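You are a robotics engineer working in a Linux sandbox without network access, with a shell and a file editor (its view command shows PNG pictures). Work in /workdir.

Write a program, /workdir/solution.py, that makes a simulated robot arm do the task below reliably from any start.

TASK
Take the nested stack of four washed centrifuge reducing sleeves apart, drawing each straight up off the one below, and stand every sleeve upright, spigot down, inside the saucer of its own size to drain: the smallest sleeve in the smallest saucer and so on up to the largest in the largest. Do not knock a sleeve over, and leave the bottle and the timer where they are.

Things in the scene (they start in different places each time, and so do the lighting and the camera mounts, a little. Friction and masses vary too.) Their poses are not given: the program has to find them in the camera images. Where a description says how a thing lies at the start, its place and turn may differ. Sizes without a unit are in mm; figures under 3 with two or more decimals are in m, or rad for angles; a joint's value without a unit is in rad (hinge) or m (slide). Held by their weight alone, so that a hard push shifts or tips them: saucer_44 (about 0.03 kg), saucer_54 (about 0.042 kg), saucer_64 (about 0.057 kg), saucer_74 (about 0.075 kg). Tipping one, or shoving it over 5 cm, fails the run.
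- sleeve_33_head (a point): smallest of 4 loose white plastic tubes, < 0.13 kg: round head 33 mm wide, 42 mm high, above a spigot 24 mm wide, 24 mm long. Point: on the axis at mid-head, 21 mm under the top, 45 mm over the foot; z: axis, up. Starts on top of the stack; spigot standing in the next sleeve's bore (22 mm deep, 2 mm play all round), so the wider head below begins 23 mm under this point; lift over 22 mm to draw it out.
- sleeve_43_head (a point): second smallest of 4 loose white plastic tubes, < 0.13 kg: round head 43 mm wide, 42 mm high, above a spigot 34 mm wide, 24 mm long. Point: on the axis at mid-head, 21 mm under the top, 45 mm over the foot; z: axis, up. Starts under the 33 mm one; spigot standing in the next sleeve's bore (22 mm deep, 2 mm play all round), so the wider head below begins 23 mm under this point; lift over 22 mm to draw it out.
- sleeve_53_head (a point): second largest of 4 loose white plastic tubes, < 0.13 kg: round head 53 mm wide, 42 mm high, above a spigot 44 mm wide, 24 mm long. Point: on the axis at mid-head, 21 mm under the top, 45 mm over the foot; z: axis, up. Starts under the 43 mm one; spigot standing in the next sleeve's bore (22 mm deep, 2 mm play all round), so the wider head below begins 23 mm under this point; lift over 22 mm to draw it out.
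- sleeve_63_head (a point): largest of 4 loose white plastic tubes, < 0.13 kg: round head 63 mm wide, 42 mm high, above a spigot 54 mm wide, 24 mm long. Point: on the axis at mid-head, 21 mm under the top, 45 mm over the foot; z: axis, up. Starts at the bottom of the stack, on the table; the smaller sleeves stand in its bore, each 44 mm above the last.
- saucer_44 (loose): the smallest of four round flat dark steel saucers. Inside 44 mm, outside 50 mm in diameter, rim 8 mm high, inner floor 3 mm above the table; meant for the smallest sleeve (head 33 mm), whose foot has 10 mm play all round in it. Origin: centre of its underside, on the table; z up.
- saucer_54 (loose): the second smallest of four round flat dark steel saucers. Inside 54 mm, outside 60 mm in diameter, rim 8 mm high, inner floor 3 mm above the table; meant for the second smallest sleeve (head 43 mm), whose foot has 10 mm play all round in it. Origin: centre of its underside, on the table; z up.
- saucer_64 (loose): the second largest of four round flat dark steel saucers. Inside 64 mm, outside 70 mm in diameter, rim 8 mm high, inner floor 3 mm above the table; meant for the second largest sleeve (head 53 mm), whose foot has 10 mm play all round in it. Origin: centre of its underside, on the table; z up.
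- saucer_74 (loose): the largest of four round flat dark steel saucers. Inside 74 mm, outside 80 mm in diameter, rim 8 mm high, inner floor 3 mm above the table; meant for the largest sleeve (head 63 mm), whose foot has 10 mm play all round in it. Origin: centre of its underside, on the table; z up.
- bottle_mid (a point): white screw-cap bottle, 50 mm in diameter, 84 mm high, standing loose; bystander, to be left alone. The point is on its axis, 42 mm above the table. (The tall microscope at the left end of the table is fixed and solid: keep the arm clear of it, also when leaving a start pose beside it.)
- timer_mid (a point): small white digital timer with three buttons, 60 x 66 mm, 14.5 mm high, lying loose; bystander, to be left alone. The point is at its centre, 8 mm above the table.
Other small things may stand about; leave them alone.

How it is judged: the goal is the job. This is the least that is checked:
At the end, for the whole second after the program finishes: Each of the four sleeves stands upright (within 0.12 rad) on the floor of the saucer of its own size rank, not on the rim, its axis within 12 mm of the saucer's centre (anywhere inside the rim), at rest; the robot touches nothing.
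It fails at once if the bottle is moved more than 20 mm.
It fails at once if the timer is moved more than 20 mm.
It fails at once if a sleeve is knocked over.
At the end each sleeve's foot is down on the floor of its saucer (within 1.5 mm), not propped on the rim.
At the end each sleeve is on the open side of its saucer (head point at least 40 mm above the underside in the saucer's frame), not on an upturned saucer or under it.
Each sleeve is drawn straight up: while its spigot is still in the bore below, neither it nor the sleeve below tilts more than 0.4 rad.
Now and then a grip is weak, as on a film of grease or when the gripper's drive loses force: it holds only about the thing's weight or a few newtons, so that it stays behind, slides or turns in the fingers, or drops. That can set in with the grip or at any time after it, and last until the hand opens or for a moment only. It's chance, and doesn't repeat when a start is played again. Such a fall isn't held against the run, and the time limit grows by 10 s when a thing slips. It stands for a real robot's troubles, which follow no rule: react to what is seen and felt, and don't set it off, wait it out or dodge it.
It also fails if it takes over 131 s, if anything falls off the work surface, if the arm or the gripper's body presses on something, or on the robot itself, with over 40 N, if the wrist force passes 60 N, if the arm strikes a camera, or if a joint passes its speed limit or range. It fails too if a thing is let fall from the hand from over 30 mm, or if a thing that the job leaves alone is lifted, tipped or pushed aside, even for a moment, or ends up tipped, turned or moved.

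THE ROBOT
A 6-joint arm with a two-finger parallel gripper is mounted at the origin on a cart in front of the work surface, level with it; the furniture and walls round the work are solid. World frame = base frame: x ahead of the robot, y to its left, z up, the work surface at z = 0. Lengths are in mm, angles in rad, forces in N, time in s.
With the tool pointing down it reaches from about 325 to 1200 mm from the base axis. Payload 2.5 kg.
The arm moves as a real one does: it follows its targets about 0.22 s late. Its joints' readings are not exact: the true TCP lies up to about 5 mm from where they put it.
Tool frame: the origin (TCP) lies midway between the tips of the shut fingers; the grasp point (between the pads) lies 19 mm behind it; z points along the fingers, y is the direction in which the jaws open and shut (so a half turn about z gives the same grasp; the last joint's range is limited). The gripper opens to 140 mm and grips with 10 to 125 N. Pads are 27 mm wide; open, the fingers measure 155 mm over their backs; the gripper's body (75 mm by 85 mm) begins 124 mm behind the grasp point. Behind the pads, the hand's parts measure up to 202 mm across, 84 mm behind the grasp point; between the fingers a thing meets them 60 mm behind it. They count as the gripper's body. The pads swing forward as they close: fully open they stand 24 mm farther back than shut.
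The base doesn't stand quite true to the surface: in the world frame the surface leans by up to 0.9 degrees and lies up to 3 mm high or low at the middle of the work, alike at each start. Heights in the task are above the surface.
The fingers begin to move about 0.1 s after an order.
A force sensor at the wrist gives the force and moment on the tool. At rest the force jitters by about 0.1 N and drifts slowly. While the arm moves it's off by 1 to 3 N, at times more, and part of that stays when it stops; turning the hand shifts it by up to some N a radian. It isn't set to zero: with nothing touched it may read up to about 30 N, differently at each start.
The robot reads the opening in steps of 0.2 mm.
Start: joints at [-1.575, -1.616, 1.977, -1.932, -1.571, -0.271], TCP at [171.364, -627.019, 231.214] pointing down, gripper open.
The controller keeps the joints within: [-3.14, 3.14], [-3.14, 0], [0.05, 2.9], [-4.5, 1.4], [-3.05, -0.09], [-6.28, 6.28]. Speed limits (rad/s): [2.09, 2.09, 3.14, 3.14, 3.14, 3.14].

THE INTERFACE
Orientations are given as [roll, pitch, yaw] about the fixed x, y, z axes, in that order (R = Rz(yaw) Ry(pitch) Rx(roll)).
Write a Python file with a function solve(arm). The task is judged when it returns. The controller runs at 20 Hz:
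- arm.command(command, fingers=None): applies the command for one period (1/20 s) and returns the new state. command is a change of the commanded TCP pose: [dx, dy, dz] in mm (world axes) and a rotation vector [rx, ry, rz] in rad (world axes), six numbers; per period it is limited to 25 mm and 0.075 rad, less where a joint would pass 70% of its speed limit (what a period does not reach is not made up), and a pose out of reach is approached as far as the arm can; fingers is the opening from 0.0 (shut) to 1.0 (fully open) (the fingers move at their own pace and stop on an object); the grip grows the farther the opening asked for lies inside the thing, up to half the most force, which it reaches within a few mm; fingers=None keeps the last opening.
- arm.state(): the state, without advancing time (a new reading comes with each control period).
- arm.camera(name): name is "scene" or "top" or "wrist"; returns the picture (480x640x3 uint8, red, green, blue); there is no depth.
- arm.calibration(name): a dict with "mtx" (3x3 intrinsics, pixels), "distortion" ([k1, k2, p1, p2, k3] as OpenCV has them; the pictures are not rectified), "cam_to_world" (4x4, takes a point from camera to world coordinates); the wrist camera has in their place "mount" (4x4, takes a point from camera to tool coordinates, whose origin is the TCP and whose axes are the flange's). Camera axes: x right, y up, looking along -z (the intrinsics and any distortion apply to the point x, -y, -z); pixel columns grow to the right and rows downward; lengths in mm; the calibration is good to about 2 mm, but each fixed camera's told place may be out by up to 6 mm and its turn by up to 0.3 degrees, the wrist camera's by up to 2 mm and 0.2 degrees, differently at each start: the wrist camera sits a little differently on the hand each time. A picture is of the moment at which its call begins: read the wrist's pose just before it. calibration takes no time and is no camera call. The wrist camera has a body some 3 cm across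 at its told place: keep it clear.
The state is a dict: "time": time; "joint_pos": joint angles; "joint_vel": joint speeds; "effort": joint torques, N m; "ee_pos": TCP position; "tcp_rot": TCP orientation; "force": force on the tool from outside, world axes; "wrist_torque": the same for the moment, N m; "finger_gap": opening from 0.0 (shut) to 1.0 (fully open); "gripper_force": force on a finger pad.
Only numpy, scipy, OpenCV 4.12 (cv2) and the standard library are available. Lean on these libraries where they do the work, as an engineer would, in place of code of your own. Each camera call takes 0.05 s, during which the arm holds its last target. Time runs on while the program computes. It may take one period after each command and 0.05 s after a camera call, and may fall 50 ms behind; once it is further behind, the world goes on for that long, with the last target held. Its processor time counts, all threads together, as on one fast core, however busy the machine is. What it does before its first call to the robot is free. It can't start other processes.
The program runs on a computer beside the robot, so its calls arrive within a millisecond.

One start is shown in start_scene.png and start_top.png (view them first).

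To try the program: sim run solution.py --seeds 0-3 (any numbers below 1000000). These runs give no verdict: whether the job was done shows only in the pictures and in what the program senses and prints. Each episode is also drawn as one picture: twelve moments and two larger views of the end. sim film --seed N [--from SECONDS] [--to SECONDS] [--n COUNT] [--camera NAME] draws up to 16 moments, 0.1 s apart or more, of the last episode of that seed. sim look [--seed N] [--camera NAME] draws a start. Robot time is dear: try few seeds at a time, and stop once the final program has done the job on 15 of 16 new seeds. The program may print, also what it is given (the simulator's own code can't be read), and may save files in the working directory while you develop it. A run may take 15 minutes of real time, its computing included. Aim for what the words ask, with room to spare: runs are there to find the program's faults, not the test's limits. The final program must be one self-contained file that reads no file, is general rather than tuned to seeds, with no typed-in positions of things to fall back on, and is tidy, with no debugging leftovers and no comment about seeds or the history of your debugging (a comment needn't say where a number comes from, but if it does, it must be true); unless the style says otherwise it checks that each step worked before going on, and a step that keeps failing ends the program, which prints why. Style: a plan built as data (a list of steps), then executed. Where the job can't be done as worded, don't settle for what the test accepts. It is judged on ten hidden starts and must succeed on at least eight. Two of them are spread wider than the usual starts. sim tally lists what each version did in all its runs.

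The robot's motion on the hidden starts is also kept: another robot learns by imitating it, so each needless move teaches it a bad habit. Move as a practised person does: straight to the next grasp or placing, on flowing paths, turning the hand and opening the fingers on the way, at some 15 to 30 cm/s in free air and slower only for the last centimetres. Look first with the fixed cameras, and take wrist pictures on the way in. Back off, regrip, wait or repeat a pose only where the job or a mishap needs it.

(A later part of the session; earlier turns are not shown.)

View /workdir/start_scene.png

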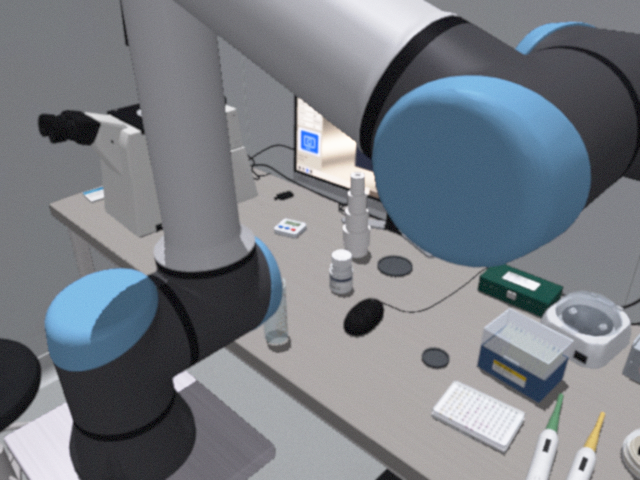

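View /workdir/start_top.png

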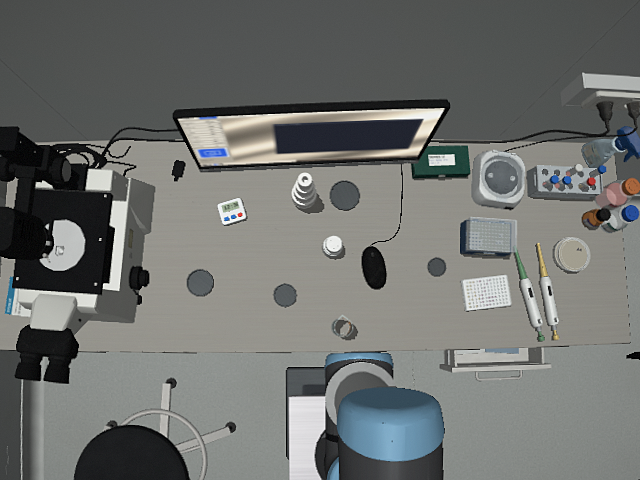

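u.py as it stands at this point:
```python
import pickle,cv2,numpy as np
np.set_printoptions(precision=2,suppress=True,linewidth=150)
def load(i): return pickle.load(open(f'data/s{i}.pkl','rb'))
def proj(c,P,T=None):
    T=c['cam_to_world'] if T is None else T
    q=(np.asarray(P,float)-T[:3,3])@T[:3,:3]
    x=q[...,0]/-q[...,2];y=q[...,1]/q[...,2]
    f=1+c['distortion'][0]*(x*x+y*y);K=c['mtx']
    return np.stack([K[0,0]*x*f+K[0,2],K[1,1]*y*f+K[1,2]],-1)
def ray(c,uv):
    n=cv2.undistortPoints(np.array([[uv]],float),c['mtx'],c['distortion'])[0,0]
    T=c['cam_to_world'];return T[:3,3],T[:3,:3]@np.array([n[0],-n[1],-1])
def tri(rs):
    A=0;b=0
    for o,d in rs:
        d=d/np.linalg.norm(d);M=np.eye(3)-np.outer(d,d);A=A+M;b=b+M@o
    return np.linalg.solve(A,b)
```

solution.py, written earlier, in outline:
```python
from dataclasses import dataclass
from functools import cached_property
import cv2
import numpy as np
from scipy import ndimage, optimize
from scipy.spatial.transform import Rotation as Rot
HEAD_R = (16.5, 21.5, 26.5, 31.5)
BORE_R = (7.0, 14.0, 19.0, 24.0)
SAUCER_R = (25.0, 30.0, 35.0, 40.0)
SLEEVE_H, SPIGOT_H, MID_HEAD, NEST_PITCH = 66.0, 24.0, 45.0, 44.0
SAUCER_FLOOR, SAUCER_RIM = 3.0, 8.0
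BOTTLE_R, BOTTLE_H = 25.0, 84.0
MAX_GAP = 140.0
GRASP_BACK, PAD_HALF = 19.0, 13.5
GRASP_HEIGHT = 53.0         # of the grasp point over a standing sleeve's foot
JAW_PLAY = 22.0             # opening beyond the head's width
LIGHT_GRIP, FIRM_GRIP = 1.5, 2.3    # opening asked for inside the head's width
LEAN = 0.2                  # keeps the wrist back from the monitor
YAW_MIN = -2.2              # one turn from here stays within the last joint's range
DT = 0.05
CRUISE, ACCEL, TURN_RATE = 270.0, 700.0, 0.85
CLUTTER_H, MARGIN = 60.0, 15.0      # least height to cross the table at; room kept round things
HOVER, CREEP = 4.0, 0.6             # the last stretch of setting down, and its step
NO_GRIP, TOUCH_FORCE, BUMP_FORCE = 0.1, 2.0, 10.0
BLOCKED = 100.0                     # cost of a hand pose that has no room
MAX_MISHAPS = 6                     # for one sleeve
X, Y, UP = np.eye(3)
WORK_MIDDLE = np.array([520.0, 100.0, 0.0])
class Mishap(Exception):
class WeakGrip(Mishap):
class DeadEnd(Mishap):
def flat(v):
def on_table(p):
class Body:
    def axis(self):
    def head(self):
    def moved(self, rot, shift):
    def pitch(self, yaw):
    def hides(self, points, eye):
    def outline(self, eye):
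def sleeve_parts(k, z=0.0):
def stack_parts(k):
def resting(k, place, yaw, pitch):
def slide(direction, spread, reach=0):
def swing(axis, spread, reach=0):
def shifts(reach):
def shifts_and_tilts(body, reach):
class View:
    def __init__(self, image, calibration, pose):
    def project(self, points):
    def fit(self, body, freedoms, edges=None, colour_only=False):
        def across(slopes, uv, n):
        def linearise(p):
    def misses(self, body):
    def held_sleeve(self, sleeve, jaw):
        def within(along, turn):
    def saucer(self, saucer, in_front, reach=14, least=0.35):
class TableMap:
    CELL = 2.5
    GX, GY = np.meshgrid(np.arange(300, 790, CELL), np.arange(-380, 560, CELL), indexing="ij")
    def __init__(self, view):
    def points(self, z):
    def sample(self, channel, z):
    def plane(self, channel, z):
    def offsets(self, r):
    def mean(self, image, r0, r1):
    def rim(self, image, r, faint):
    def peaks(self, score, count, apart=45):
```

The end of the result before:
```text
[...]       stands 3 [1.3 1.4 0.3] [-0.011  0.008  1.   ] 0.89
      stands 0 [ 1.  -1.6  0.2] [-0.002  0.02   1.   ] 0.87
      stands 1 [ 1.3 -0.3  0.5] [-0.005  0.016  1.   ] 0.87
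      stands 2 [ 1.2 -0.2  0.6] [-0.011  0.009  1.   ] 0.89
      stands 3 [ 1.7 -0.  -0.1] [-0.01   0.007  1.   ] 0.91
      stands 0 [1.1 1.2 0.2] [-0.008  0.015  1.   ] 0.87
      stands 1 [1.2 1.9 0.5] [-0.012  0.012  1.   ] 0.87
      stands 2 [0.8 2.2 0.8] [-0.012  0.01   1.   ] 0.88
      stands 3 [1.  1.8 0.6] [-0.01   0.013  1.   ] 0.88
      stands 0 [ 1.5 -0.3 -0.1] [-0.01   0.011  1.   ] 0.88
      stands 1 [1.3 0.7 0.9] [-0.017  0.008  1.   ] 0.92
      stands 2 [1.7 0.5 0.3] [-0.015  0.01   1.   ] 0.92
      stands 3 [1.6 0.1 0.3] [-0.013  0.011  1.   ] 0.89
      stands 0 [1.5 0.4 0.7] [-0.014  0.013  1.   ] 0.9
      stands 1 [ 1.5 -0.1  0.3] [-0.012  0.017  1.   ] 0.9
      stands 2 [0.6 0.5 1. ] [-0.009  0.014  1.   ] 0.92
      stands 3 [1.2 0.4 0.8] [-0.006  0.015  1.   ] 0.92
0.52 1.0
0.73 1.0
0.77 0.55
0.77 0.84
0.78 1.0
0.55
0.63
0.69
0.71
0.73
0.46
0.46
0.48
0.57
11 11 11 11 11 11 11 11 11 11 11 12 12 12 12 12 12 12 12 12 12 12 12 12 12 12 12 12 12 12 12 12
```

```bash
cd /workdir; wc -l solution.py; grep -E '^\s*(def|class) ' solution.py | sort | uniq -d; grep rest last.log | awk '$(NF-1)<0.8||$NF<0.75'; cat > tp.py <<'E'
from solution import *
import solution as S
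np.set_printoptions(precision=1,suppress=True)
class A:
    def calibration(s,n): return {}
    def state(s): return dict(ee_pos=np.array([171.,-627,231]),tcp_rot=np.array([np.pi,0,-1.304]),finger_gap=1.)
rng=np.random.default_rng(0);W=[];att=[]
for n in range(120):
    P=[];R=[32,25,30,35,40,25]
    while len(P)<6:
        p=np.array([rng.uniform(360,700),rng.uniform(-260,440),0])
        if 400<np.linalg.norm(p)<730 and p[0]+R[len(P)]<716 and np.hypot(p[0]-480,p[1]+62)>85 and all(np.linalg.norm(p-q)>88 for q in P): P.append(on_table(p))
    j=Job(A());r=j.robot;j.bottle=P[5];j.saucers=[Body([],p) for p in P[1:5]];j.sleeves=[Body(sleeve_parts(k),P[0]+(3-k)*44*UP) for k in range(4)]
    def chk(path,balls,posts,tag):
        a=b=1e9
        for t in np.arange(0,path.duration+.05,.05):
            p,at=path.pose(t);h=placed(balls,hand_rotation(at),p);a=min(a,post_clearance(h,posts));b=min(b,furniture_clearance(h))
        r.target,r.attitude=p,at;W.append((a,b,n,tag,path.duration));att.append(at)
    for k in range(4):
        at=j.choose_grasp(k);j.offset=np.array([1e-3,0,0]);j.width=2*HEAD_R[k];g=grasp_pos(k,j.sleeves[k],at);hb=hand_balls(j.width+22)
        po=j.posts();keep=[i for i in range(5) if i==4 or i<k-1]
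        chk(r.hop(g,at,hb,po,end_speed=110),hb,po[keep],k)
        back=hand_rotation(at).inv();j.held=j.sleeves[k].moved(back,-back.apply(g));at=j.choose_aim(k)
        hb=hand_balls(j.width);balls=np.r_[hb,placed(sleeve_balls(k),j.held.rot,j.held.pos)]
        po=j.posts(k);path=r.hop(j.hand_pos_for_aim(at),at,balls,po);s=r.target,r.attitude
        chk(path,hb,po[[i for i in range(4) if i<k or i==3]],10+k)
        j.sleeves[k]=j.aim
W=np.array(W);print(W[W[:,0].argsort()[:5]],W[W[:,1].argsort()[:5]],W[:,4].max());att=np.array(att);print(np.percentile(abs(att[:,0]),[50,90,99,100]),np.unique(att[:,1].round(2),return_counts=True))
E
python3 tp.py; python3 - <<'E'
from u import *
d=pickle.load(open('data/run100.pkl','rb'));L=d['log']
t=np.array([l[2]['time'] for l in L]);p=np.array([l[2]['ee_pos'] for l in L]);v=np.linalg.norm(np.diff(p,axis=0),axis=1)/np.diff(t)
im=np.full((420,1500,3),255,'u1')
for y,c in((v,(255,0,0)),(p[1:,2],(0,160,0))): cv2.polylines(im,[np.c_[t[1:]*52,400-y].astype('i4')],0,c)
for h in(0,150,300): cv2.line(im,(0,400-h),(1500,400-h),(200,200,200))
cv2.imwrite('pics/o.png',im)
E
```

View /workdir/pics/o.png

```text
968 solution.py
        def watch(t):
    def __init__(self, arm):
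      rest 3 [-3.5  1.6  1.1] 0.87 0.69
      rest 1 [-1.3 -0.2  0.4] 0.9 0.73
      rest 3 [ 1.4  0.1 -0.8] 0.78 1.0
      rest 0 [  2.3 -13.1  -0.3] 0.77 0.84
      rest 2 [ 1.5 -1.5 -0.9] 0.52 1.0
      rest 3 [-1.1 -0.4  0.7] 0.97 0.63
      rest 2 [-0.9  1.4  2.1] 0.77 0.55
      rest 3 [ 1.6 -0.8 -0.4] 0.73 1.0
      rest 3 [-0.8 -0.7  0.5] 0.96 0.71
[[10.6  9.2 11.   2.   2.3]
 [11.2 17.5 68.   3.   1.8]
 [12.7 11.8  2.   3.   2.3]
 [15.3 40.2 61.   3.   2. ]
 [15.3 12.6  2.  13.   2.8]] [[ 68.3  -3.1  56.    2.    3.5]
 [ 39.5   2.1 100.   13.    2.4]
 [107.4   3.3  36.   11.    1.7]
 [ 78.    3.4  56.   11.    5. ]
 [ 27.3   3.8  43.    3.    3.4]] 5.021533763384742
[0.  0.8 1.6 1.6] (array([0.1, 0.2]), array([ 34, 926]))
```

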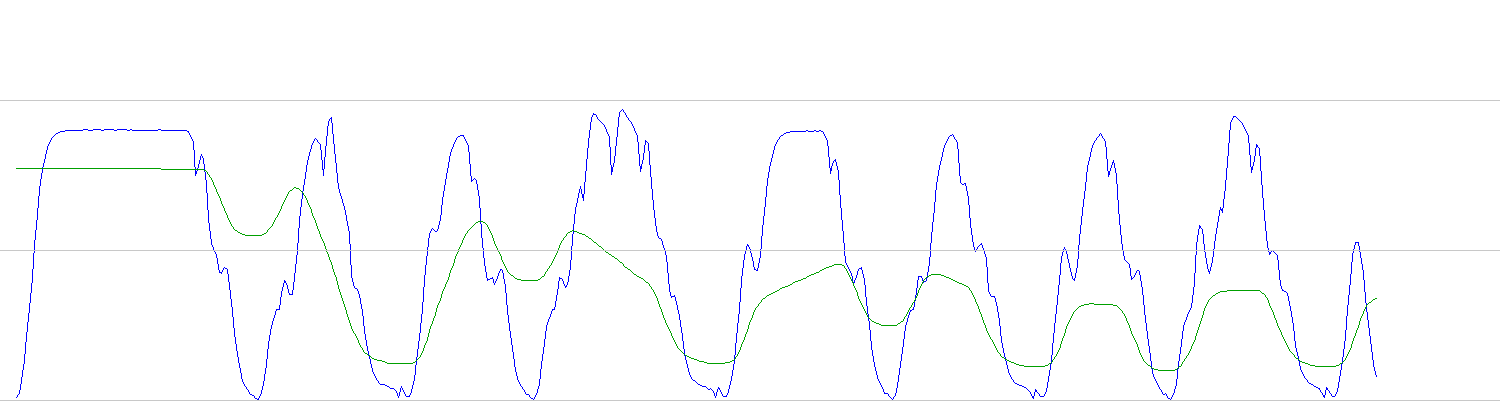

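```bash
cd /workdir; sim run solution.py --seeds 2000-2015 > final.log 2>&1; grep -vE 'printed:|drawn' final.log | sed 's/(forces smoothed.*limit)//'; python3 - <<'E'
import re,cv2,numpy as np
F=re.findall(r'seed (\d+) drawn, picture: (\S+)',open('/workdir/final.log').read());print(len(F))
I=[cv2.putText(cv2.resize(cv2.imread(f)[790:1010,740:1080],None,fx=1.4,fy=1.4,interpolation=cv2.INTER_CUBIC),s,(5,25),0,.8,(0,255,255),2) for s,f in F]
while len(I)%4:I.append(I[0]*0)
cv2.imwrite('/workdir/pics/o.png',np.vstack([np.hstack(I[i:i+4]) for i in range(0,len(I),4)]))
E
```

View /workdir/pics/o.png

```text
seed 2000: ran (27.26 s, 0.16 s of it while the program computed)
  peaks : {'wrist_N': 20.01, 'joint_speed': 0.4}
    All four sleeves stand in their saucers.
seed 2001: ran (30.52 s, 0.17 s of it while the program computed)
  peaks : {'wrist_N': 17.96, 'joint_speed': 0.34}
    carry (3): the grip gives way
    All four sleeves stand in their saucers.
seed 2002: ran (28.26 s, 0.16 s of it while the program computed)
  peaks : {'wrist_N': 17.96, 'joint_speed': 0.39}
    All four sleeves stand in their saucers.
seed 2003: ran (27.97 s, 0.17 s of it while the program computed)
  peaks : {'wrist_N': 23.17, 'joint_speed': 0.39}
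    carry (3): the grip gives way
    All four sleeves stand in their saucers.
seed 2004: ran (27.54 s, 0.14 s of it while the program computed)
  peaks : {'wrist_N': 16.58, 'joint_speed': 0.38}
    All four sleeves stand in their saucers.
seed 2005: ran (27.87 s, 0.22 s of it while the program computed)
  peaks : {'wrist_N': 17.23, 'joint_speed': 0.43}
    All four sleeves stand in their saucers.
seed 2006: ran (25.95 s, 0.15 s of it while the program computed)
  peaks : {'wrist_N': 19.37, 'joint_speed': 0.38}
    All four sleeves stand in their saucers.
seed 2007: ran (26.55 s, 0.15 s of it while the program computed)
  peaks : {'wrist_N': 16.12, 'joint_speed': 0.38}
    All four sleeves stand in their saucers.
seed 2008: ran (24.73 s, 0.18 s of it while the program computed)
  peaks : {'wrist_N': 17.96, 'joint_speed': 0.38}
    All four sleeves stand in their saucers.
seed 2009: ran (27.63 s, 0.13 s of it while the program computed)
  peaks : {'wrist_N': 18.51, 'joint_speed': 0.45}
    All four sleeves stand in their saucers.
seed 2010: ran (24.73 s, 0.13 s of it while the program computed)
  peaks : {'wrist_N': 19.97, 'joint_speed': 0.39}
    All four sleeves stand in their saucers.
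seed 2011: ran (28.56 s, 0.11 s of it while the program computed)
  peaks : {'wrist_N': 20.02, 'joint_speed': 0.36}
    All four sleeves stand in their saucers.
seed 2012: ran (29.07 s, 0.12 s of it while the program computed)
  peaks : {'wrist_N': 18.3, 'joint_speed': 0.38}
    All four sleeves stand in their saucers.
seed 2013: ran (28.87 s, 0.17 s of it while the program computed)
  peaks : {'wrist_N': 19.78, 'joint_speed': 0.39}
    All four sleeves stand in their saucers.
seed 2014: ran (28.03 s, 0.13 s of it while the program computed)
  peaks : {'wrist_N': 19.9, 'joint_speed': 0.38}
    All four sleeves stand in their saucers.
seed 2015: ran (28.37 s, 0.12 s of it while the program computed)
  peaks : {'wrist_N': 18.78, 'joint_speed': 0.37}
    All four sleeves stand in their saucers.
16 run
16
```

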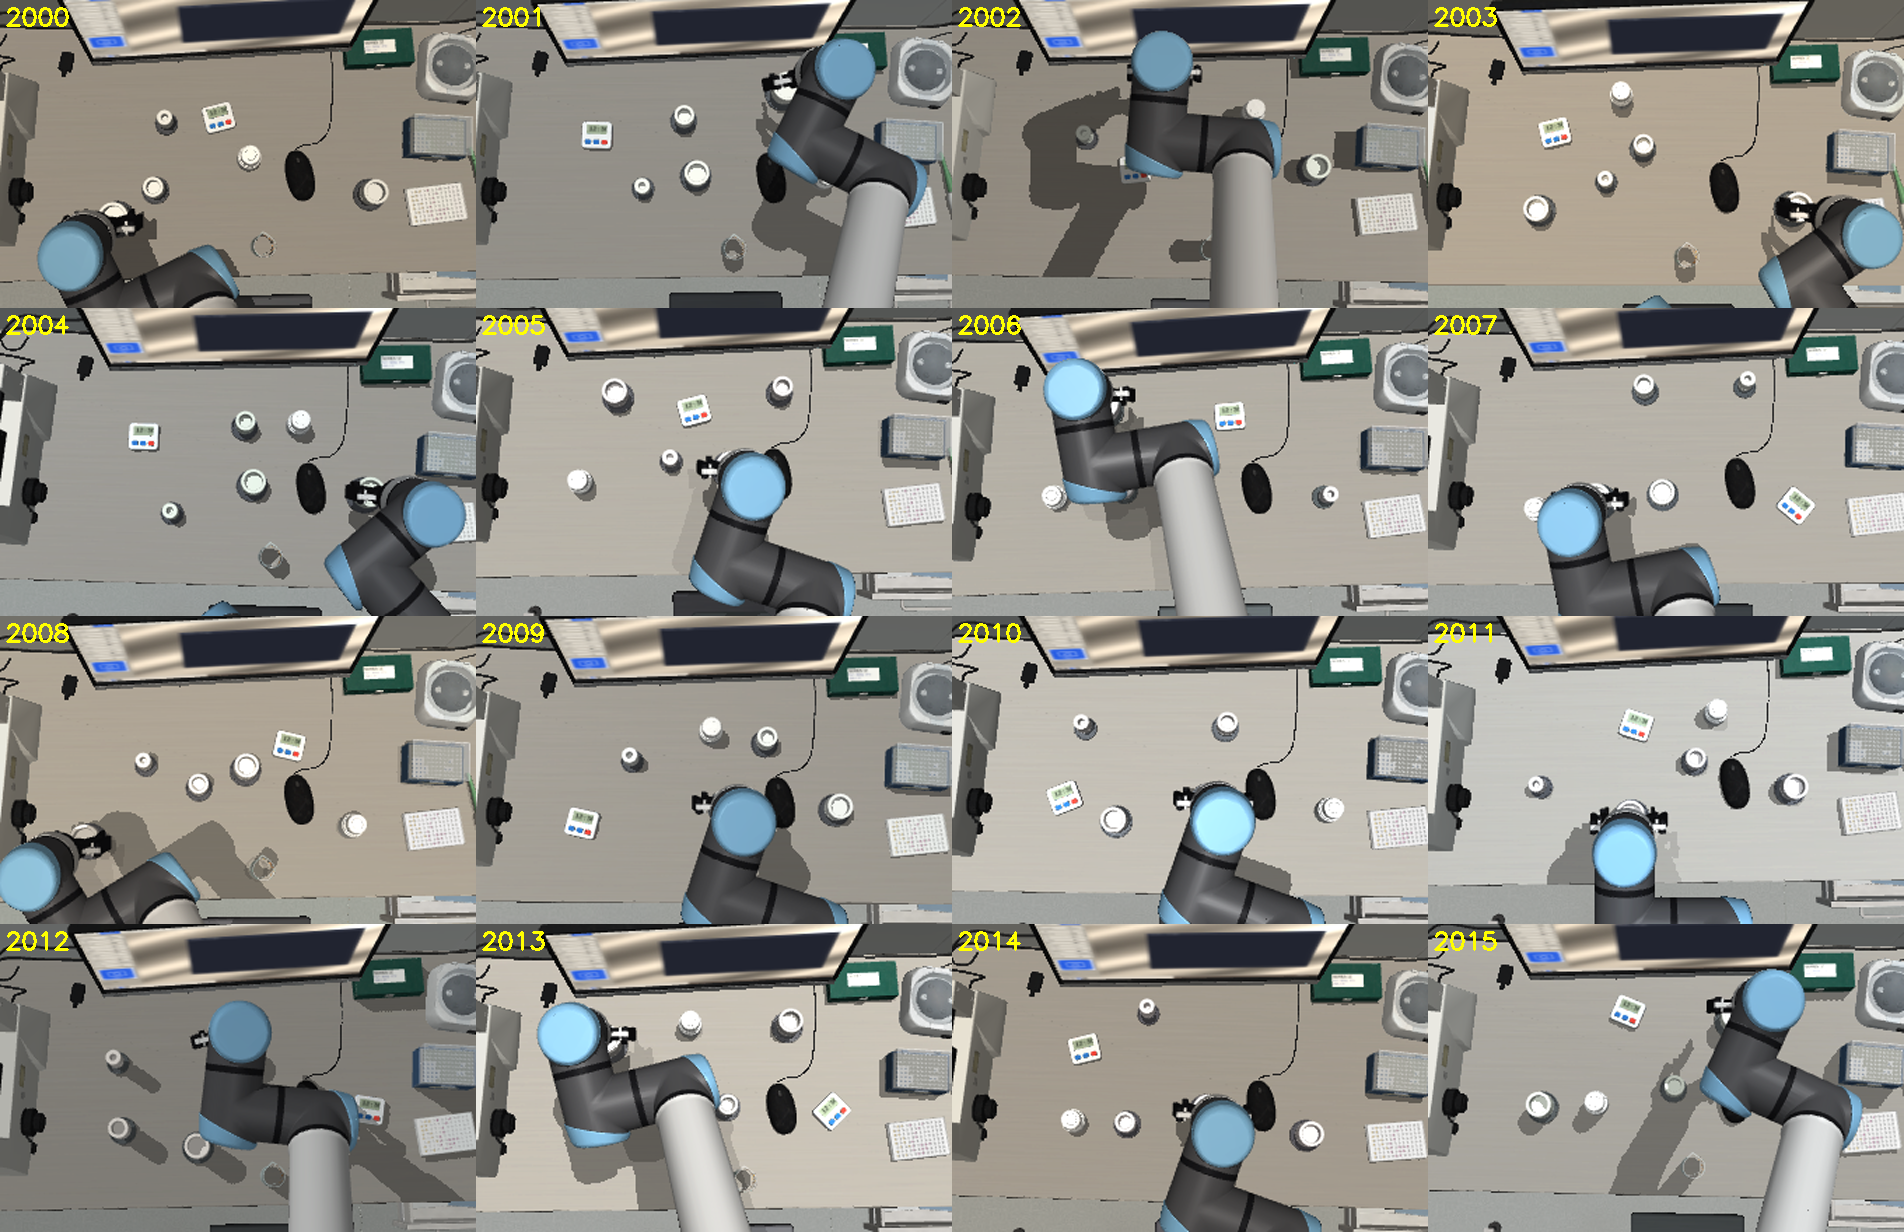

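```bash
cd /workdir; a=$(sim film --seed 2001 --from 21 --to 27 --n 16 --camera wrist | awk '{print $2}'); b=$(sim film --seed 2003 --from 19 --to 25 --n 16 --camera wrist| awk '{print $2}'); python3 - $a $b <<'E'
import re,cv2,sys,numpy as np
F=re.findall(r'seed (\d+) drawn, picture: (\S+)',open('/workdir/final.log').read())
I=[cv2.resize(cv2.imread(f)[675:,:600],(200,150)) for s,f in F]
top=np.vstack([np.hstack(I[:8]),np.hstack(I[8:])])
A=[cv2.imread(x) for x in sys.argv[1:]];A=[cv2.resize(x,(800,int(x.shape[0]*800/x.shape[1]))) for x in A]
cv2.imwrite('/workdir/pics/o.png',np.vstack([top,np.hstack(A)]))
E
sim tally | tail -15
```

View /workdir/pics/o.png

```text
version 1, probe.py: 2 runs, on seeds 0-1; peak wrist force 0 N, highest fall 0 mm, largest shift of a thing to be left alone 0 mm
version 2, probe.py: 24 runs, on seeds 0-23; peak wrist force 0 N, highest fall 0 mm, largest shift of a thing to be left alone 0 mm
version 3, probe2.py: 2 runs, on seeds 2,20; peak wrist force 1 N, highest fall 0 mm, largest shift of a thing to be left alone 0 mm
version 4, dev.py: 24 runs, on seeds 0,2-24; peak wrist force 26 N, highest fall 0 mm, largest shift of a thing to be left alone 0 mm
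version 5, dev.py: 2 runs, on seeds 11,13; peak wrist force 20 N, highest fall 0 mm, largest shift of a thing to be left alone 0 mm
version 6, dev.py: 4 runs, on seeds 30-33; peak wrist force 19 N, highest fall 46 mm, largest shift of a thing to be left alone 4 mm
version 7, dev.py: 6 runs, on seeds 33-38; peak wrist force 75 N, highest fall 89 mm, largest shift of a thing to be left alone 0 mm
version 8, dev.py: 6 runs, on seeds 34-36,38-40; peak wrist force 61 N, highest fall 100 mm, largest shift of a thing to be left alone 0 mm
version 9, dev.py: 6 runs, on seeds 35,41-45; peak wrist force 26 N, highest fall 94 mm, largest shift of a thing to be left alone 1 mm
version 10, dev.py: 8 runs, on seeds 100-107; peak wrist force 20 N, highest fall 0 mm, largest shift of a thing to be left alone 0 mm
version 11, solution.py as it stands: 16 runs, on seeds 2000-2015; peak wrist force 23 N, highest fall 0 mm, largest shift of a thing to be left alone 0 mm
```

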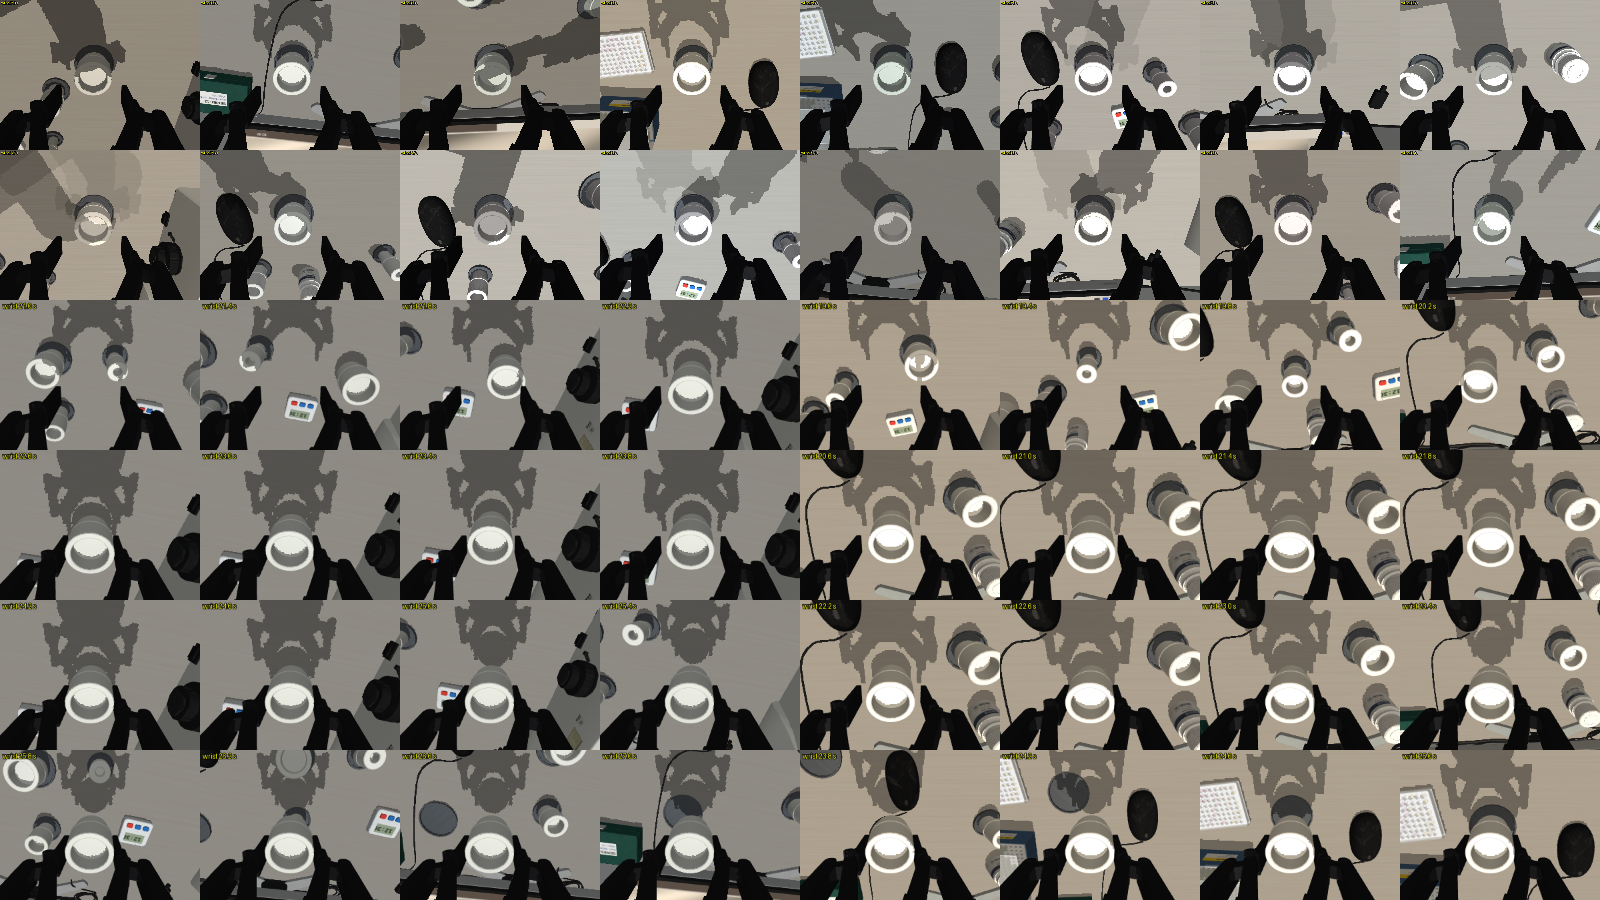

